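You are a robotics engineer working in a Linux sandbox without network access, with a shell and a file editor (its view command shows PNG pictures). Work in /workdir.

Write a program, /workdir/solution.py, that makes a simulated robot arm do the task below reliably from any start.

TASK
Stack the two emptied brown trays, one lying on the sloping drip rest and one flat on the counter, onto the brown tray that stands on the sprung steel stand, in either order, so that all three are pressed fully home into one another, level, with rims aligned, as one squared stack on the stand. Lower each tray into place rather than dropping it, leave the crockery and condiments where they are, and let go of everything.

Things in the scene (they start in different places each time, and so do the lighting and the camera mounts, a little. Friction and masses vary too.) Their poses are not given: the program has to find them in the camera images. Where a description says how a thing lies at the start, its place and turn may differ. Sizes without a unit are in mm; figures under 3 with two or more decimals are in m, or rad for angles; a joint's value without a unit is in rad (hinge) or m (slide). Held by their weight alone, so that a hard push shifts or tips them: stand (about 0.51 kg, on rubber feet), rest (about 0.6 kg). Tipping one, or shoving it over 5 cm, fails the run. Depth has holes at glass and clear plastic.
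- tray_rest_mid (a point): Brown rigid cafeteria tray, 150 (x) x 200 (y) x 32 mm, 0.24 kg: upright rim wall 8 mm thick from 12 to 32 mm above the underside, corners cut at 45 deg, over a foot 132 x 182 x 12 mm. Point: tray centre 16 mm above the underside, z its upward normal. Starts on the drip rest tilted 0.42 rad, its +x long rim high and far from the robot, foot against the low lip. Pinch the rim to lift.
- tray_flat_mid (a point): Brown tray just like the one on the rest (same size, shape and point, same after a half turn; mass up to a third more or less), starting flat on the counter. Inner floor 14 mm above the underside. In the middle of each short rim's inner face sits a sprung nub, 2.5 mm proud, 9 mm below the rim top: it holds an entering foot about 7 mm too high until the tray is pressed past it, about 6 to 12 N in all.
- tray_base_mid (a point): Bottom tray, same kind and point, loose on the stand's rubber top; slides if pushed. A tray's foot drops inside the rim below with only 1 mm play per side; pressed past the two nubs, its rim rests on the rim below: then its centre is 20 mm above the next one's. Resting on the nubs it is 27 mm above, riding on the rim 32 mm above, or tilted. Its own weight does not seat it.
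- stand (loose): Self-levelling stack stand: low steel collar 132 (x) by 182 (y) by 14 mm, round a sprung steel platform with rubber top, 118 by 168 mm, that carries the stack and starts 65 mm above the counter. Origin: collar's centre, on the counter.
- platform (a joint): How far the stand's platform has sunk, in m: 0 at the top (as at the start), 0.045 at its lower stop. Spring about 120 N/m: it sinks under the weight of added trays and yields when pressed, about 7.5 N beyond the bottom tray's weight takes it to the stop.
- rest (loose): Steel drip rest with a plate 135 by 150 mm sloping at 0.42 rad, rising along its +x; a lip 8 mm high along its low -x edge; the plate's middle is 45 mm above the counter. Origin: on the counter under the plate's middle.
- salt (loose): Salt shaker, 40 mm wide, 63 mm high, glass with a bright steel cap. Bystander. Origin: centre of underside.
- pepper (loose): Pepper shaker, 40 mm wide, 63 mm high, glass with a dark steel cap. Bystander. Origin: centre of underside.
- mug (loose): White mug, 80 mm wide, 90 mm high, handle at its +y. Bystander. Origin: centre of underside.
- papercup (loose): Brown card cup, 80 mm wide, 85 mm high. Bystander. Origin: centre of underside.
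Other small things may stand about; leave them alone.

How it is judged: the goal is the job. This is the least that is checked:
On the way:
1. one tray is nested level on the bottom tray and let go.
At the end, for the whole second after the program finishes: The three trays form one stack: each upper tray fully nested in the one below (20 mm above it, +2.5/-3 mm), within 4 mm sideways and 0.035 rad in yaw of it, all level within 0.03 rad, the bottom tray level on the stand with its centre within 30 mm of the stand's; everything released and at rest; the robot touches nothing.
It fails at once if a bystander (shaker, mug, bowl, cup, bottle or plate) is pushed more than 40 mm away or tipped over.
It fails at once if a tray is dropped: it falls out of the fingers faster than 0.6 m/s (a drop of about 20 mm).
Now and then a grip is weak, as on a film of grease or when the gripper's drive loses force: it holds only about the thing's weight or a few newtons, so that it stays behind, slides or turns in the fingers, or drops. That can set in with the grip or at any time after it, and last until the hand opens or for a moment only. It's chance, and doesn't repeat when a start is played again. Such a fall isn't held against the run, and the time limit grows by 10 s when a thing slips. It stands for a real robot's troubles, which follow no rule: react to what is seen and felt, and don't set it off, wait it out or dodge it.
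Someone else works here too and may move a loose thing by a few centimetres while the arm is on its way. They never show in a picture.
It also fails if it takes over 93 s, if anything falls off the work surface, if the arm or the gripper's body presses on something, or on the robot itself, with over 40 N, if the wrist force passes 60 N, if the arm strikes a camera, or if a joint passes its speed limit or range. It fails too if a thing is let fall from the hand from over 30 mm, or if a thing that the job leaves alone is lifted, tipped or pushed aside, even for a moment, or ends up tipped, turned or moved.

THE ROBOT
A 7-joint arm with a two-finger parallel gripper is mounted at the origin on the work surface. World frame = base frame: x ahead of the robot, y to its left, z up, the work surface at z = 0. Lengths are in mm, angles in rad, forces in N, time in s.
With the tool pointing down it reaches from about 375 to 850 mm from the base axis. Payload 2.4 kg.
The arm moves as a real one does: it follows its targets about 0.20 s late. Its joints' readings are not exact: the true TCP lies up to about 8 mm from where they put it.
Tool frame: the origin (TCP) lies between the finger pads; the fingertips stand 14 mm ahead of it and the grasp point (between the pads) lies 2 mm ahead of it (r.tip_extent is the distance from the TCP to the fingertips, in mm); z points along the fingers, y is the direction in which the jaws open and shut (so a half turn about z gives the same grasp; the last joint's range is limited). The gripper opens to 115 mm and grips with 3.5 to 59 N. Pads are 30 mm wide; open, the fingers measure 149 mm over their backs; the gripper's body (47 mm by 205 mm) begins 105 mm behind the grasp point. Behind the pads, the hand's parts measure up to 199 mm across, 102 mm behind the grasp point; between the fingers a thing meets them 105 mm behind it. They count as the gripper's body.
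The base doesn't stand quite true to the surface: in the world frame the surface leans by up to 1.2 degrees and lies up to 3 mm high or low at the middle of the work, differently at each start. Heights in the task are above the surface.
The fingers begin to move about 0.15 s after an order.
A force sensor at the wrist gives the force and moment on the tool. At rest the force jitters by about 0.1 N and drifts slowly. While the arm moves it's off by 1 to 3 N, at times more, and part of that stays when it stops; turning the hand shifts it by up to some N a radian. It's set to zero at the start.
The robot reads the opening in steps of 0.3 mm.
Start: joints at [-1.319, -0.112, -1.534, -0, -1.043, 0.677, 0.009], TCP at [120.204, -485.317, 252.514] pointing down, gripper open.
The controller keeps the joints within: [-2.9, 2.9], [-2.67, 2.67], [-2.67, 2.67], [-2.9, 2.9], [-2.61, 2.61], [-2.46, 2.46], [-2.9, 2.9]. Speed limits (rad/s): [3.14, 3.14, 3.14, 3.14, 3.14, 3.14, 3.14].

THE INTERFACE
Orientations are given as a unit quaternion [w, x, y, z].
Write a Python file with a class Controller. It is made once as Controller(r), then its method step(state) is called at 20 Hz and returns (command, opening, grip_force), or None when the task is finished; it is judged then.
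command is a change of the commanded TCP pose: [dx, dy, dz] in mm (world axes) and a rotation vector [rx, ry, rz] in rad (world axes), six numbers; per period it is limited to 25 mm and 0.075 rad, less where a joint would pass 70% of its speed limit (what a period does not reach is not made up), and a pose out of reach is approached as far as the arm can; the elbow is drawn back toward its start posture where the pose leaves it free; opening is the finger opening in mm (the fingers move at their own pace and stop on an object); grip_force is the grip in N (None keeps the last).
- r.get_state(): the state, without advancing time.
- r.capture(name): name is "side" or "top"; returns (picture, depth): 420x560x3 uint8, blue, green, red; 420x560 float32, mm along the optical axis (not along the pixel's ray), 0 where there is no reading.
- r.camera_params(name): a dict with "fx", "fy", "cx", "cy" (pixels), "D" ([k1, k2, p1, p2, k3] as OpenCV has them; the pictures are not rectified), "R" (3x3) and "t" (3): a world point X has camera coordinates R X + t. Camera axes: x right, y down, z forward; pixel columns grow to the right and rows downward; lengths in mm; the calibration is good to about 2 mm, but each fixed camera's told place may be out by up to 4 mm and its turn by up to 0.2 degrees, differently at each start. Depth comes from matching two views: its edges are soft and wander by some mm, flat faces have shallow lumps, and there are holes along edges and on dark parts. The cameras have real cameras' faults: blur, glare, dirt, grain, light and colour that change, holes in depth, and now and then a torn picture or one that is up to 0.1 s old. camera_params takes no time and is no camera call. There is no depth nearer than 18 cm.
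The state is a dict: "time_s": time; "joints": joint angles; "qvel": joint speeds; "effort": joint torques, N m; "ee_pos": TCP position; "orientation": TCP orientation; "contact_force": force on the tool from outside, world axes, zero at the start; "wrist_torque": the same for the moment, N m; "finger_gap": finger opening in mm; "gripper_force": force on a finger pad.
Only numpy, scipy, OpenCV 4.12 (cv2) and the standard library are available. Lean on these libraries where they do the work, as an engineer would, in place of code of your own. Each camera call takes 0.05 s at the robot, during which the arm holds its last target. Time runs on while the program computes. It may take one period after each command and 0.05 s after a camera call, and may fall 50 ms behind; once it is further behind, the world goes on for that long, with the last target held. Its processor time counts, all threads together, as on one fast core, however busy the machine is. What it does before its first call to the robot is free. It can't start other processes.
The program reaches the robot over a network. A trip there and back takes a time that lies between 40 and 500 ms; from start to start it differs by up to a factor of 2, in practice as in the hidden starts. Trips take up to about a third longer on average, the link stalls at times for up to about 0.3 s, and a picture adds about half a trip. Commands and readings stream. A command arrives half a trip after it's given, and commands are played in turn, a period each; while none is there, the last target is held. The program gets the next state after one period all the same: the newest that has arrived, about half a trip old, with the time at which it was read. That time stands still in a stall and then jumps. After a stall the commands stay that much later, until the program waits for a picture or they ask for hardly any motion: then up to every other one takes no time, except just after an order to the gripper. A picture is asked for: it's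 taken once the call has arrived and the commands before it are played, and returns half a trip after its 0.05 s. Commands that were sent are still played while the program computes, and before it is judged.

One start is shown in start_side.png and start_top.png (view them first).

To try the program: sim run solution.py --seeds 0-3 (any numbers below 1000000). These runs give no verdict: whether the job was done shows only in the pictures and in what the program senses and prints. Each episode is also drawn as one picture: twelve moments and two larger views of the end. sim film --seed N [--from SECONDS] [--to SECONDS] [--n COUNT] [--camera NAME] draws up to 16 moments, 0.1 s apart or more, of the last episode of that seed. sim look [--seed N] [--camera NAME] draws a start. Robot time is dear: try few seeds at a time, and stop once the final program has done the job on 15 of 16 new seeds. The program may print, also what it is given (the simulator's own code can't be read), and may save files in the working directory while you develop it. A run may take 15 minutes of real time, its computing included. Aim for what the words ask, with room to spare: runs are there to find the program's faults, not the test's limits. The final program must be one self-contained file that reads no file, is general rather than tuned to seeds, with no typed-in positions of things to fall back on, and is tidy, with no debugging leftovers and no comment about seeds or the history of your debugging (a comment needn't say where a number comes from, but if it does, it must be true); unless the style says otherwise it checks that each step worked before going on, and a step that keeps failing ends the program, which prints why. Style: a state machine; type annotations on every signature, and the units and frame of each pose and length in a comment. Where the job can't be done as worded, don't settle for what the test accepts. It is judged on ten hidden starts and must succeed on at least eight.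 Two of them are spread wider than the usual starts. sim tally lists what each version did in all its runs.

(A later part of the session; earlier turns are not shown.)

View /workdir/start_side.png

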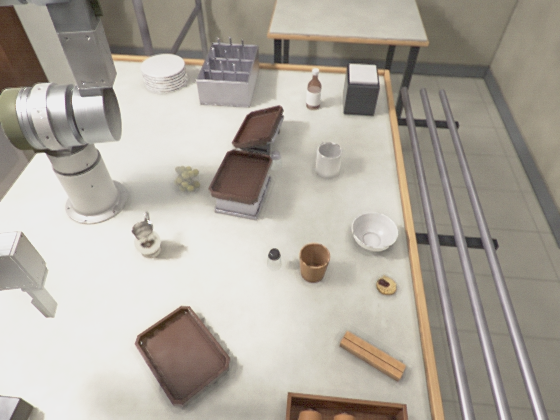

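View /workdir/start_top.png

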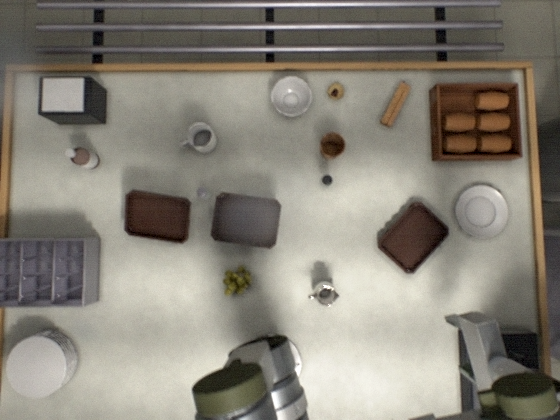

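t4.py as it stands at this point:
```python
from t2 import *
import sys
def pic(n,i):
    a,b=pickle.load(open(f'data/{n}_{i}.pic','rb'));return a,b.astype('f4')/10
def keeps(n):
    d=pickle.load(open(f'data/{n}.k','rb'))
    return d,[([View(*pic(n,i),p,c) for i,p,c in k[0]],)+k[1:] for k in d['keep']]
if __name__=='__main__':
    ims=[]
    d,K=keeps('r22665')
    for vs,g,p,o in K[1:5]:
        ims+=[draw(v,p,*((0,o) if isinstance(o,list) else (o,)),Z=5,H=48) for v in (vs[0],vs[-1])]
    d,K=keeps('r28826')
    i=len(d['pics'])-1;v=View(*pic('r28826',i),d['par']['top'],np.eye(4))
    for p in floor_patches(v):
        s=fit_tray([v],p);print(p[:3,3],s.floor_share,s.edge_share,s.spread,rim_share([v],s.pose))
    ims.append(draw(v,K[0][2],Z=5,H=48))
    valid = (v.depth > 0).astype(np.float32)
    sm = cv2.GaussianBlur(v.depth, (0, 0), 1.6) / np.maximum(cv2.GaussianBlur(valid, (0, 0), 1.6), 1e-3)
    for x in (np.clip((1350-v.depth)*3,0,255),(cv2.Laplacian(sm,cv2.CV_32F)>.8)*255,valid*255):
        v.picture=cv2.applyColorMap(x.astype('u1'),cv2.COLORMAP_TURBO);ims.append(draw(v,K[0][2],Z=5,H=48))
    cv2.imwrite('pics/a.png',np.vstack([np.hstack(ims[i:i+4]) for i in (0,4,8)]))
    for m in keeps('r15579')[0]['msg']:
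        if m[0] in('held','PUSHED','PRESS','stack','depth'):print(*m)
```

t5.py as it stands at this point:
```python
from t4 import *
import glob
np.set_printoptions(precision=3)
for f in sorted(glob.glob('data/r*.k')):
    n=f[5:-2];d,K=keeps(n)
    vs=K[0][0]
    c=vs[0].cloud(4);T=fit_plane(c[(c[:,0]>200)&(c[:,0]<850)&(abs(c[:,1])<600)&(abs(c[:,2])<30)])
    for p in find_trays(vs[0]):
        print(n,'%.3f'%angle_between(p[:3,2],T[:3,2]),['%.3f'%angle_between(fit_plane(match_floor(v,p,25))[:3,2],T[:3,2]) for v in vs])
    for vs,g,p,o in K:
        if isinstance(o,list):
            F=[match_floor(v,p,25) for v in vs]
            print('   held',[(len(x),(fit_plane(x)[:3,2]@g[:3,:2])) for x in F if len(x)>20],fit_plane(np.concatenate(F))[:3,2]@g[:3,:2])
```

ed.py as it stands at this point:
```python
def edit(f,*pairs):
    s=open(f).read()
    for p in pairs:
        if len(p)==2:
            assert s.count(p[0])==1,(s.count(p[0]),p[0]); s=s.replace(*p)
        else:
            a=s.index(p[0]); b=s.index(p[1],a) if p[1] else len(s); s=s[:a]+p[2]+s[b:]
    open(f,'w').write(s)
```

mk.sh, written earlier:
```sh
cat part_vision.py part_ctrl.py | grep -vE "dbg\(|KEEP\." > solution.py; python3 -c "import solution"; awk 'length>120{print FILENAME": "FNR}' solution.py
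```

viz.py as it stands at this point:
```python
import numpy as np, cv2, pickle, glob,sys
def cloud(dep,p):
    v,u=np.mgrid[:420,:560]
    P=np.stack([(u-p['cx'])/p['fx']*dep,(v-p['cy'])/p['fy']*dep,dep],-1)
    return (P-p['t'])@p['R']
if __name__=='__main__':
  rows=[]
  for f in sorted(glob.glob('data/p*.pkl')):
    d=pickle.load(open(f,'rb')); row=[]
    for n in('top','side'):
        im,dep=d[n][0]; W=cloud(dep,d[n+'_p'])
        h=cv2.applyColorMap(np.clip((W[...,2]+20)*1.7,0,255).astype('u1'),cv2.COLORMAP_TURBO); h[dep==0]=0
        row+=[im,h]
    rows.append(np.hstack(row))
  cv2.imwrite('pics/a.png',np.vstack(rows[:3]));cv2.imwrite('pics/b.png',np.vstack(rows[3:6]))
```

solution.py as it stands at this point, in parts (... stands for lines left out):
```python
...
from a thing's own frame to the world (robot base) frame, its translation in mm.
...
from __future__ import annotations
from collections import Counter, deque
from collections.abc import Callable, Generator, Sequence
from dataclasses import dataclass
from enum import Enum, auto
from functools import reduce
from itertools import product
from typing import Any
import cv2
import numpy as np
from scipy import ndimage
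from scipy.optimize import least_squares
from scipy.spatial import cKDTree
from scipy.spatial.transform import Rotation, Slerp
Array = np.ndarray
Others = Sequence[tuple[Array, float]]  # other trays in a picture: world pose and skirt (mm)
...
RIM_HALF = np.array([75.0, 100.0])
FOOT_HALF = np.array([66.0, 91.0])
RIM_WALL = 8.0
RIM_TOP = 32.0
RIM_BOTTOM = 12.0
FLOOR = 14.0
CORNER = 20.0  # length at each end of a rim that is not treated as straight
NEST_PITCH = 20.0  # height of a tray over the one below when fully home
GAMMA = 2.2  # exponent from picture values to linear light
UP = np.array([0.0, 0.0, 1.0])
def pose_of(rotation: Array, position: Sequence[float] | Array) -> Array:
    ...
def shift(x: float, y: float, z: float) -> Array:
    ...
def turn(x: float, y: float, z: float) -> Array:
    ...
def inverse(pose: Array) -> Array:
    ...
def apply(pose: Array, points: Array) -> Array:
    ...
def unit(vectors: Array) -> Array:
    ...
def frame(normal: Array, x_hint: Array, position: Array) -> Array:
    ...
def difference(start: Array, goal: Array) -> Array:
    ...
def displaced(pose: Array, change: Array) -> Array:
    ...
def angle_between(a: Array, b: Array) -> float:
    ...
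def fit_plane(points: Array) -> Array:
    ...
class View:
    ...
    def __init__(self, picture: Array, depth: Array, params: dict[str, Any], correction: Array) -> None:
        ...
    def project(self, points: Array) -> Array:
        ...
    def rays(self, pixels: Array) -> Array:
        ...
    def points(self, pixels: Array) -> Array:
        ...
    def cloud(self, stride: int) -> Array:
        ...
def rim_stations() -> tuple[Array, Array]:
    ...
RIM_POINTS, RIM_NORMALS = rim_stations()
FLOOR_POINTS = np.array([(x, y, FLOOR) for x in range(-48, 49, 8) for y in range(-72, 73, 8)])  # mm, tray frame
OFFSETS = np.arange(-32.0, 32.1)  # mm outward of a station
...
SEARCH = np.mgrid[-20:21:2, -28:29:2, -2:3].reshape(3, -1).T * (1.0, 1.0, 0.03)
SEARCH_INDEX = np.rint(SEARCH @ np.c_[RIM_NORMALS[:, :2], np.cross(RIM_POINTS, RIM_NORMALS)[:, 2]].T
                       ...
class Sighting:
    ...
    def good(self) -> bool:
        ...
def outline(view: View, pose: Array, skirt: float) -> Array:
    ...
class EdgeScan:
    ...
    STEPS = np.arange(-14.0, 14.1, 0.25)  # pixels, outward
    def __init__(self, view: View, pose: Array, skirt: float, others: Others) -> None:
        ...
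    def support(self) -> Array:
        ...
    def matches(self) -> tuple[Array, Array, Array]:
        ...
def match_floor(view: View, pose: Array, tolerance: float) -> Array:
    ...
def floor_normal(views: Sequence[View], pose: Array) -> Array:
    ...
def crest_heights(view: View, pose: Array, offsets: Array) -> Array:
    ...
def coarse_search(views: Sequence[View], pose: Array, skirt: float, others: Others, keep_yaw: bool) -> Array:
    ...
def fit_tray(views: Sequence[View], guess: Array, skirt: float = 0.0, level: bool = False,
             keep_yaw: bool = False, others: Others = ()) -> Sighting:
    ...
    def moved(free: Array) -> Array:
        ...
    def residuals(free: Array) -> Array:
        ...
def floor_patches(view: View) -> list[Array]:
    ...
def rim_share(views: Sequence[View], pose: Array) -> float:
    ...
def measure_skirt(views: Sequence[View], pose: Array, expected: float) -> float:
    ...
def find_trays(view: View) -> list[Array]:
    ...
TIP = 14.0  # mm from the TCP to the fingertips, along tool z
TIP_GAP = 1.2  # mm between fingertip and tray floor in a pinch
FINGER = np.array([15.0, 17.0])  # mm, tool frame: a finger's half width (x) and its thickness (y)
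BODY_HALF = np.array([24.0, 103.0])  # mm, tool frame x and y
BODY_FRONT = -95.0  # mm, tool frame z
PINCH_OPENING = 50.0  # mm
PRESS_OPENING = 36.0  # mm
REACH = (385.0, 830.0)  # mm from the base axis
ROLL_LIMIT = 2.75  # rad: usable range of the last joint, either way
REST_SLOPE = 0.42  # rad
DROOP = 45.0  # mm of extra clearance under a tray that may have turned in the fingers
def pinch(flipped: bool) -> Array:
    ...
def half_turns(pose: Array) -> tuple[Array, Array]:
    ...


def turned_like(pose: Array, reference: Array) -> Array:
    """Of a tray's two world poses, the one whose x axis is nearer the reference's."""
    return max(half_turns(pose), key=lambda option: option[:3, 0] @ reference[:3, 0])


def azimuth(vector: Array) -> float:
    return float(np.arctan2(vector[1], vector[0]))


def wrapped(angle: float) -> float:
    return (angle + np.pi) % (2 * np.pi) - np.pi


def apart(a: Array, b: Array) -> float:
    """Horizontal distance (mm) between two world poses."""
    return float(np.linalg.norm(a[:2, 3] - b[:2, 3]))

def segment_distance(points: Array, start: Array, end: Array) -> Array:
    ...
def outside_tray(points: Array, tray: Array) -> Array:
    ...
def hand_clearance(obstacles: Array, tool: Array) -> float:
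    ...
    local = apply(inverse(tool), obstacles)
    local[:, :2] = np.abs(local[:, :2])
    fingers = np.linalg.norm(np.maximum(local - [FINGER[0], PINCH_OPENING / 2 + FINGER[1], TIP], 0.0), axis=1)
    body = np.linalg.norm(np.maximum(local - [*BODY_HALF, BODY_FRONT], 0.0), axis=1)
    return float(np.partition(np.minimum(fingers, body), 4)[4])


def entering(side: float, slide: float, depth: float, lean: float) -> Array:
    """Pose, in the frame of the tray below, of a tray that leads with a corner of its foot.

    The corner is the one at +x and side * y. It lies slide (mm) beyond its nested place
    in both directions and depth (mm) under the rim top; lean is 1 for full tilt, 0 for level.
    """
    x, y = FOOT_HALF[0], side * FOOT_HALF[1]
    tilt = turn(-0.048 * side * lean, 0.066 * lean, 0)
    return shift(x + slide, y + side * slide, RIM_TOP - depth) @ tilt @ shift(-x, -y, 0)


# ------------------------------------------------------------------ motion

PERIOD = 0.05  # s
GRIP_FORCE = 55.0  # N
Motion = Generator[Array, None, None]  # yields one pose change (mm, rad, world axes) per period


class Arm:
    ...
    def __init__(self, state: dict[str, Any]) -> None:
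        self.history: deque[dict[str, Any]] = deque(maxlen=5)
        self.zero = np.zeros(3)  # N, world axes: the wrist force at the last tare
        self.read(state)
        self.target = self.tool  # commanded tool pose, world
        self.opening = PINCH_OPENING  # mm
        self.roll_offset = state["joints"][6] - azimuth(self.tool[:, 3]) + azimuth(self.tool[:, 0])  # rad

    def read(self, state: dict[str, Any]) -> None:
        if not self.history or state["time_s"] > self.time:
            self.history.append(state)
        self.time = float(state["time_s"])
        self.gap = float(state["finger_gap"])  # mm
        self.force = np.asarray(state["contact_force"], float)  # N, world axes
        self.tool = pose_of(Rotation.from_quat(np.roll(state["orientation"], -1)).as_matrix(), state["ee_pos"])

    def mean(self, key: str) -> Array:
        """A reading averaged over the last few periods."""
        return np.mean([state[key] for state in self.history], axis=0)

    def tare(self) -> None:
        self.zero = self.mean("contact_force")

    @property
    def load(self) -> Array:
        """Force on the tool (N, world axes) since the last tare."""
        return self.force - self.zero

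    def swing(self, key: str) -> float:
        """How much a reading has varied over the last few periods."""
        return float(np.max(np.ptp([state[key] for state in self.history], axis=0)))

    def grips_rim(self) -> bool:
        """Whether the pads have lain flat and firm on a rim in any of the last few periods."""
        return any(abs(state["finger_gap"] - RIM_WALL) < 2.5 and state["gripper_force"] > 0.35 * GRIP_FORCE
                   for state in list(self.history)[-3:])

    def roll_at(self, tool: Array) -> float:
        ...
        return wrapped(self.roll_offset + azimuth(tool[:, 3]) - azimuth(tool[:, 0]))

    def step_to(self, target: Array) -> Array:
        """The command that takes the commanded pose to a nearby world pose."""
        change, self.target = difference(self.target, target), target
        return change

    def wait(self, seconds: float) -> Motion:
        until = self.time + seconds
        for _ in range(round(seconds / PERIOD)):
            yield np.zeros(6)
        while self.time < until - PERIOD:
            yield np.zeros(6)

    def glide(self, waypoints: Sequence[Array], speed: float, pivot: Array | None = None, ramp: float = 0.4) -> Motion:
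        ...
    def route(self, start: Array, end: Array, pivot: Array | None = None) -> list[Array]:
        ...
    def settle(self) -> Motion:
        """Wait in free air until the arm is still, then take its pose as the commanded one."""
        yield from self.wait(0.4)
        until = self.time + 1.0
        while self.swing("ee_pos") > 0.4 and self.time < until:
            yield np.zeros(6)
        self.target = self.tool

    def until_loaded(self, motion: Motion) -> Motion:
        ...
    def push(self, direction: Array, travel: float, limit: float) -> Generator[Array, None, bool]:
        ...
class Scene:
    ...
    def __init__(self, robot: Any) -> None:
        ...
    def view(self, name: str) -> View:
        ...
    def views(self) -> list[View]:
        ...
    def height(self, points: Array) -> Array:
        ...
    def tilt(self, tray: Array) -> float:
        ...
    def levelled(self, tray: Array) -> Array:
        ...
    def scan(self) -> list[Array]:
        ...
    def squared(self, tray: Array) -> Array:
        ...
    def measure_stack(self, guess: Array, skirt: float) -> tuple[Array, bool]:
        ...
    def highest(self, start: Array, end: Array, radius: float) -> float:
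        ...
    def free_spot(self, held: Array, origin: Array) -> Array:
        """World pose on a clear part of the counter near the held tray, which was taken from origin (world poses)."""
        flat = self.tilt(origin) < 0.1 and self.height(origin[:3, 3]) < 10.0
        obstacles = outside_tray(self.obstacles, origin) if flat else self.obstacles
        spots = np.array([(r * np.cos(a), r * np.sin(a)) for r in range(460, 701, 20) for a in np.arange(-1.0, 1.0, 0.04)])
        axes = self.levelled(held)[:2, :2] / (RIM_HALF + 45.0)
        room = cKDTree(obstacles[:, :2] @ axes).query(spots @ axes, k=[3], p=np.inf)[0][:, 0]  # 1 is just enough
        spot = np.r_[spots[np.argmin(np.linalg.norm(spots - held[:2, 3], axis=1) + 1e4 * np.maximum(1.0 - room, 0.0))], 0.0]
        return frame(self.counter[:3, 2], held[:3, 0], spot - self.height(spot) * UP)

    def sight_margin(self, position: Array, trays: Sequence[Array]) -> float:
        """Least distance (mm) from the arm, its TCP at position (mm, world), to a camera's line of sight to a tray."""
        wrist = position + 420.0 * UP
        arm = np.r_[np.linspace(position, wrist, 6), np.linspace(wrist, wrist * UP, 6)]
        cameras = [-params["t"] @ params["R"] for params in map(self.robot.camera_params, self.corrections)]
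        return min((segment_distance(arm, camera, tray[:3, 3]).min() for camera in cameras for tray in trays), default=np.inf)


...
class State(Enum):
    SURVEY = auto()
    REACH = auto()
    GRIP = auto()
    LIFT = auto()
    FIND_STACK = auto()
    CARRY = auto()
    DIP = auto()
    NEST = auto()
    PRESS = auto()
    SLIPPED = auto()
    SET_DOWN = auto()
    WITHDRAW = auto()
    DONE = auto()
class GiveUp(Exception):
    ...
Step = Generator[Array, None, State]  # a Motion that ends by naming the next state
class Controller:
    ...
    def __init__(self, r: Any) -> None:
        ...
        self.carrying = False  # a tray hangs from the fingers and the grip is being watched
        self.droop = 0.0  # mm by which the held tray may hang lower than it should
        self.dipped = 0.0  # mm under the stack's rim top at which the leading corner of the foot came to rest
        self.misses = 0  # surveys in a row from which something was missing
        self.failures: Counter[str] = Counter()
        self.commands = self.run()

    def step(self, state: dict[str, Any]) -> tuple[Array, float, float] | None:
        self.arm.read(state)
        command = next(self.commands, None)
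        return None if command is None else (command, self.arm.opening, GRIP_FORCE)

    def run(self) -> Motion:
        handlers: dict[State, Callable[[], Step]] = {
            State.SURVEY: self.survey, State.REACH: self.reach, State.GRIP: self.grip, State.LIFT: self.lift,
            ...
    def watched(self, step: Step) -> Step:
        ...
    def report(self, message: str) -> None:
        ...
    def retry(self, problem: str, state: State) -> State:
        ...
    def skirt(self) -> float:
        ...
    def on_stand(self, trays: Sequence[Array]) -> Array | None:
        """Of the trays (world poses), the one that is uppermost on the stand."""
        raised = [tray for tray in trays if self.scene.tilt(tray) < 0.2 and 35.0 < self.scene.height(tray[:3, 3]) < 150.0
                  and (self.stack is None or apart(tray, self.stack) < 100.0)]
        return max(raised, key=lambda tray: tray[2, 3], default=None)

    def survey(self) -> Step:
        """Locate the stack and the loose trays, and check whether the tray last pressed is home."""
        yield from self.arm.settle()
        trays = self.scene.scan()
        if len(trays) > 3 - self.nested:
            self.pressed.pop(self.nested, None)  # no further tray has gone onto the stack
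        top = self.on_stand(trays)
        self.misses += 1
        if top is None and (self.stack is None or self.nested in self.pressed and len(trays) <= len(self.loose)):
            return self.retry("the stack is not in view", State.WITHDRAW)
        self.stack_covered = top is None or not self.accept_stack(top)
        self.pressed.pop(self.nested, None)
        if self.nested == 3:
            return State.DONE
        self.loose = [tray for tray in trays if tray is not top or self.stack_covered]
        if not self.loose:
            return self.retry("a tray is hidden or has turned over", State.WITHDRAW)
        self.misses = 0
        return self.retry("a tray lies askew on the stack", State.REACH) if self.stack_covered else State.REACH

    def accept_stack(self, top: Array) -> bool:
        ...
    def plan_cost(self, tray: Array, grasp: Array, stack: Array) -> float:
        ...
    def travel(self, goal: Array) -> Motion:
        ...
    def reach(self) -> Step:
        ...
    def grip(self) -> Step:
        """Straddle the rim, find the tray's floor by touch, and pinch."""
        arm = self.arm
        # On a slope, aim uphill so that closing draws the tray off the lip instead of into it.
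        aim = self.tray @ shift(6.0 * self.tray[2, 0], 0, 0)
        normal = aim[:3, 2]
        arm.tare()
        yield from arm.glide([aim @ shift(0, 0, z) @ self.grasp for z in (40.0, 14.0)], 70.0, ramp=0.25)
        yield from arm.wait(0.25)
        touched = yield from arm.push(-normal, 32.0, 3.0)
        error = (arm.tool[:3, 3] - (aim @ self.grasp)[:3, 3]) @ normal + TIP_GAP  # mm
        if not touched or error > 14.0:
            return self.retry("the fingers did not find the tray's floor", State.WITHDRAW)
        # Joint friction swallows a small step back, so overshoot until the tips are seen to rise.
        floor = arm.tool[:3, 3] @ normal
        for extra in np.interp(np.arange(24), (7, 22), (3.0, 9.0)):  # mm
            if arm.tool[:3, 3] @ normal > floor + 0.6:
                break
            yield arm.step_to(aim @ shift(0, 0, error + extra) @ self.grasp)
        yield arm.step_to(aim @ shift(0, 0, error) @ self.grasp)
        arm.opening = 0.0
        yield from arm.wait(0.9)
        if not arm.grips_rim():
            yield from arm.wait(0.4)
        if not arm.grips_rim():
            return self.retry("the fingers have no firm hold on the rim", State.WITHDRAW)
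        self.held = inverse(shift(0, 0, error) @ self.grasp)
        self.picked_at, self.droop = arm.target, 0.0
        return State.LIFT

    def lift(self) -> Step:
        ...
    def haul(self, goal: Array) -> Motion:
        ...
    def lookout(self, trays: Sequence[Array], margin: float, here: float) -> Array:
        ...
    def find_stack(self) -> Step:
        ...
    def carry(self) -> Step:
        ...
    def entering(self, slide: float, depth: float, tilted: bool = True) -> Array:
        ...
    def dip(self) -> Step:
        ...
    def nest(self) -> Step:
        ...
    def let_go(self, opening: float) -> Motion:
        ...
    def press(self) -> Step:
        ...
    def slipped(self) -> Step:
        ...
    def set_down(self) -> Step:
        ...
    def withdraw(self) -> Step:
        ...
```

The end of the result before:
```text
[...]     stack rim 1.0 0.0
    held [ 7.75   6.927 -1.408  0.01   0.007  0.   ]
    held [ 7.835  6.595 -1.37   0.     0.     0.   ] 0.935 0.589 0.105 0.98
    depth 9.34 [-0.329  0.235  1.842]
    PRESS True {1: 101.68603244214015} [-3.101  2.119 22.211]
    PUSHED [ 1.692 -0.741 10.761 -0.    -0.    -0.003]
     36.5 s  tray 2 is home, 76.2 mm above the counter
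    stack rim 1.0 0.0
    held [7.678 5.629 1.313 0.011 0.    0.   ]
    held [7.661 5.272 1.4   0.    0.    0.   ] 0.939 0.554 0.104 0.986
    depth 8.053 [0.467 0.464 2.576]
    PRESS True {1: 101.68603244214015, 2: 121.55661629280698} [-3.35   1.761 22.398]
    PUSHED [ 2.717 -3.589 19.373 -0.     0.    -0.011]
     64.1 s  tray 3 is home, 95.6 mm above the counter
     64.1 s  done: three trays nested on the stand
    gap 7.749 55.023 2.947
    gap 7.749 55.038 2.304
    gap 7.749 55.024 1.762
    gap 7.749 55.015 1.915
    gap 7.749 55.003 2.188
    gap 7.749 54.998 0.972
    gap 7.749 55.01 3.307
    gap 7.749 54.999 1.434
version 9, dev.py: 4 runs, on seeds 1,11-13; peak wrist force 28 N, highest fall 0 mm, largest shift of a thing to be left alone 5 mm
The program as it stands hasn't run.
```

```bash
cd /workdir; cat > t5.py <<'E'
from t4 import *
ims=[]
for n in 'r12482 r11267 r37836 r19704'.split():
    d,K=keeps(n)
    f=lambda vs:np.log(np.mean([cv2.cvtColor(v.picture,cv2.COLOR_BGR2GRAY) for v in vs[:2]],0)+10)
    P=lambda k:[type('V',(),{'picture':pic(n,i)[0]}) for i,_,_ in d['keep'][k][0]]
    a,b=f(P(0)),f(P(-1));x=b-a;x-=cv2.GaussianBlur(x,(0,0),12)
    ims.append(cv2.resize(np.hstack([np.exp(a)-10,128+300*x]).clip(0,255).astype('u1')[60:340],None,fx=1.6,fy=1.6))
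cv2.imwrite('pics/a.png',np.vstack(ims))
E
python3 t5.py
python3 - <<'E'
from ed import edit
edit('part_ctrl.py',
("def entering(side","# ------------------------------------------------------------------ motion",""),
("    def mean(","    @property",'''    def tare(self) -> None:
        """Take the force of the last few periods as zero load."""
        self.zero = np.mean([state["contact_force"] for state in self.history], axis=0)

'''),
("    def swing(","    def grips_rim",'''    def is_still(self) -> bool:
        """Whether the TCP has kept within 0.4 mm over the last few periods."""
        return bool(np.ptp([state["ee_pos"] for state in self.history], axis=0).max() <= 0.4)

'''),
('self.swing("ee_pos") > 0.4','not self.is_still()'),
('arm.mean("gripper_force"), ',''),
('''    def read(self, state: dict[str, Any]) -> None:
''','''    def read(self, state: dict[str, Any]) -> None:
        """Take in a state: time (s), finger gap, wrist force and the tool's world pose."""
'''),
('''    def wait(self, seconds: float) -> Motion:
''','''    def wait(self, seconds: float) -> Motion:
        """Hold the commanded pose, also until the readings have caught up if the link stalls."""
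'''),
("def azimuth(vector: Array) -> float:\n",'def azimuth(vector: Array) -> float:\n    """Angle (rad) of a world vector about the base axis."""\n'),
("def wrapped(angle: float) -> float:\n",'def wrapped(angle: float) -> float:\n    """The same angle (rad) between -pi and pi."""\n'),
("        spots = np.array([(r * np.cos(a)","    def sight_margin",'''        spots = np.array([(r * np.cos(a), r * np.sin(a))  # mm, world
                          for r in range(460, 701, 20) for a in np.arange(-1.0, 1.0, 0.04)])
        axes = self.levelled(held)[:2, :2] / (RIM_HALF + 45.0)
        room = cKDTree(obstacles[:, :2] @ axes).query(spots @ axes, k=[3], p=np.inf)[0][:, 0]  # 1 is just enough
        cost = np.linalg.norm(spots - held[:2, 3], axis=1) + 1e4 * np.maximum(1.0 - room, 0.0)
        spot = np.r_[spots[np.argmin(cost)], 0.0]
        return frame(self.counter[:3, 2], held[:3, 0], spot - self.height(spot) * UP)

'''),
("        return min((segment_distance(arm, camera, tray[:3, 3]).min() for camera in cameras for tray in trays), default=np.inf)","        return min((segment_distance(arm, camera, tray[:3, 3]).min() for camera in cameras for tray in trays),\n                   default=np.inf)"),
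("        raised = [tray for tray in trays if self.scene.tilt(tray) < 0.2 and","        raised = [tray for tray in trays\n                  if self.scene.tilt(tray) < 0.2 and"),
("        error = (arm.tool[:3, 3] - (aim","        # Joint friction",'''        # mm by which the floor lies higher than it was seen; a propped-up tray may yield instead of being felt
        error = (arm.tool - aim @ self.grasp)[:3, 3] @ normal + TIP_GAP if touched else 0.0
        if error > 13.0:
            return self.retry("the fingers came down on something", State.WITHDRAW)
'''),
('''    def step(self, state: dict[str, Any]) -> tuple[Array, float, float] | None:
''','''    def step(self, state: dict[str, Any]) -> tuple[Array, float, float] | None:
        """One period: pose change (mm, rad, world axes), opening (mm) and grip (N), or None at the end."""
'''),
("        if top is None and (self.stack is None or self.nested in self.pressed and len(trays) <= len(self.loose)):","        unchecked = self.nested in self.pressed and len(trays) <= len(self.loose)  # the pressed tray is not seen\n        if top is None and (self.stack is None or unchecked):"),
)
E
bash mk.sh; sed -n '/    def carry(/,$p' solution.py; grep -n "dbg\|KEEP\|seed" solution.py; wc -l solution.py
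```

View /workdir/pics/a.png

```text
    def carry(self) -> Step:
        """Bring the tray next to the stack, where the cameras see both, and measure how it is held."""
        yield from self.haul(shift(105.0, 0.0, RIM_TOP + 35.0) @ self.stack)
        views = self.scene.views() + self.scene.views()
        self.arm.read(self.robot.get_state())
        self.arm.target = self.arm.tool
        guess = self.arm.tool @ self.held
        share = rim_share(views, self.stack)
        drift = apart(self.stack, coarse_search(views, self.stack, self.skirt, [(guess, 0.0)], False))  # mm
        if share < 0.8 or drift > 7.0:
            return self.retry("the stack has been moved", State.FIND_STACK)
        others = [(self.stack, self.skirt)]
        # The pads fix the tray's yaw, and its tilt too unless it has turned between them.
        seen = fit_tray(views, guess, keep_yaw=True, others=others)
        turned = angle_between(seen.pose[:3, 2], guess[:3, 2])
        if turned < 0.035:
            seen = fit_tray(views, guess, level=True, keep_yaw=True, others=others)
        located = seen.good and rim_share(views, seen.pose) > 0.75
        if located:
            self.held = inverse(self.arm.tool) @ seen.pose
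        self.droop = 0.0 if located else DROOP
        if not located or turned > 0.15:
            return self.retry("the tray does not sit square in the fingers", State.SET_DOWN)
        return State.DIP

    def entering(self, slide: float, depth: float, tilted: bool = True) -> Array:
        """World pose of the held tray as it enters the stack with a far corner of its foot first.

        That corner lies slide (mm) beyond its nested place along both of the stack's axes and
        depth (mm) under the rim top. The two trays use opposite ends, so that their pushes cancel.
        """
        side = 1.0 if self.nested == 1 else -1.0
        x, y = FOOT_HALF[0], side * FOOT_HALF[1]  # mm, tray frame
        tilt = turn(-0.048 * side, 0.066, 0) if tilted else np.eye(4)
        return self.stack @ shift(x + slide, y + side * slide, RIM_TOP - depth) @ tilt @ shift(-x, -y, 0)

    def dip(self) -> Step:
        """Lower a corner of the foot well inside the stack's rim, until the stack takes the tray's weight."""
        arm = self.arm
        above = self.entering(-6.0, -10.0)
        headroom = max((arm.target @ self.held)[2, 3] - above[2, 3] - 15.0, 0.0)  # mm
        yield from arm.glide([shift(0, 0, headroom) @ above, above], 150.0, self.held)
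        yield from arm.wait(0.3)
        arm.tare()
        yield from arm.glide([self.entering(-6.0, 3.0)], 35.0, self.held, 0.2)
        yield from arm.push(-self.stack[:3, 2], 11.0, 1.5)
        self.dipped = (self.entering(-6.0, 0.0) - arm.tool @ self.held)[2, 3]
        if self.dipped < 4.0:
            self.stack_covered = True
            return self.retry("the foot came down on the rim", State.LIFT)
        return State.NEST

    def nest(self) -> Step:
        """Slide the foot into the rim's corner, which squares the stack to it, then level off and let go."""
        arm = self.arm
        self.carrying = False
        yield arm.step_to(self.entering(-6.0, self.dipped + 0.5) @ inverse(self.held))
        yield from arm.glide([self.entering(4.0, self.dipped + 0.5)], 18.0, self.held, 0.2)
        yield from arm.wait(0.3)
        yield from arm.glide([self.entering(3.5, max(self.dipped - 2.5, 6.0), tilted=False)], 6.0, self.held)
        yield from arm.wait(0.2)
        yield from arm.push(-self.stack[:3, 2], 5.0, 1.5)
        # The slide has pushed the stack a little way over the platform: draw it back.
        back = (self.entering(-4.0, 0.0) - self.entering(0.0, 0.0))[:3, 3]  # mm, world
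        yield from arm.glide([shift(*back) @ arm.target], 15.0, ramp=0.15)
        yield from arm.wait(0.3)
        yield from self.let_go(PRESS_OPENING)
        return State.PRESS

    def let_go(self, opening: float) -> Motion:
        """Open the fingers to opening (mm) and see that they get there."""
        self.arm.opening = opening
        until = self.arm.time + 3.0
        while self.arm.gap < opening - 4.0:
            if self.arm.time > until:
                raise GiveUp("the fingers do not open")
            yield np.zeros(6)

    def press(self) -> Step:
        """Press the middle of the tray's floor past the nubs, until the platform is at its stop."""
        arm = self.arm
        normal = self.stack[:3, 2]
        placed = arm.target @ self.held
        across = placed[:3, 0] * (RIM_HALF[0] - RIM_WALL / 2)  # mm, world: from the rim to the middle
        middle = frame(-normal, arm.target[:3, 0], arm.target[:3, 3] + across)
        yield from arm.glide([shift(0, 0, 34.0) @ arm.target], 130.0, ramp=0.25)
        yield from arm.glide([shift(0, 0, 34.0) @ middle, shift(0, 0, 5.0) @ middle], 150.0, ramp=0.3)
        yield from arm.wait(0.3)
        arm.tare()
        reached = yield from arm.push(-normal, 80.0, 17.0)
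        yield from arm.wait(0.15)
        self.pressed[self.nested] = float(self.scene.height(arm.tool[:3, 3]))
        yield from arm.glide([middle], 60.0, ramp=0.2)
        if not reached:
            del self.pressed[self.nested]
            return self.retry("the press met no resistance", State.WITHDRAW)
        self.loose = [tray for tray in self.loose if apart(tray, self.tray) > 1.0]
        return State.WITHDRAW

    def slipped(self) -> Step:
        """The grip gave way: stop, and go on by what is left between the fingers."""
        yield from self.arm.settle()
        if self.arm.gap < RIM_WALL / 2:
            return self.retry("the tray slipped out of the fingers", State.WITHDRAW)
        self.droop = DROOP
        if self.arm.grips_rim():
            return self.retry("the grip faltered", State.LIFT)
        return self.retry("the grip is too weak", State.SET_DOWN)

    def set_down(self) -> Step:
        """Put a badly held tray down, to take it afresh: where it was, on the stack or on clear counter."""
        arm = self.arm
        self.carrying = False
        tray = arm.target @ self.held
        if apart(arm.target, self.picked_at) < 40.0:
            goal = self.picked_at @ self.held
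        elif apart(tray, self.stack) < 40.0:
            goal = self.stack @ shift(0, 0, RIM_TOP)
        else:
            goal = self.scene.free_spot(tray, self.tray)
            yield from self.haul(goal)
        above = apply(inverse(goal), (arm.target @ self.held)[:3, 3])[2]  # mm
        arm.tare()
        if above > 10.0:
            descent = [goal @ shift(0, 0, min(above, 60.0)), goal @ shift(0, 0, 10.0)]
            yield from arm.until_loaded(arm.glide(descent, 50.0, self.held))
        if above > 2.0:
            yield from arm.push(-goal[:3, 2], min(above, 10.0) + 5.0, 4.0)
        return State.WITHDRAW

    def withdraw(self) -> Step:
        """Open the hand, back off along the fingers and clear the cameras' view."""
        if self.arm.opening < PRESS_OPENING:
            yield from self.let_go(PRESS_OPENING)
        yield from self.arm.glide([self.arm.target @ shift(0, 0, -40.0)], 150.0, ramp=0.25)
        # While something is missing from the pictures, swing right out to each side in turn.
        here = np.pi * (-1) ** self.misses if self.misses else azimuth(self.arm.target[:, 3])
        known = [] if self.stack is None else [self.stack, *self.loose]
        yield from self.travel(self.lookout(known, 190.0, here))
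        return State.SURVEY
1052 solution.py
```

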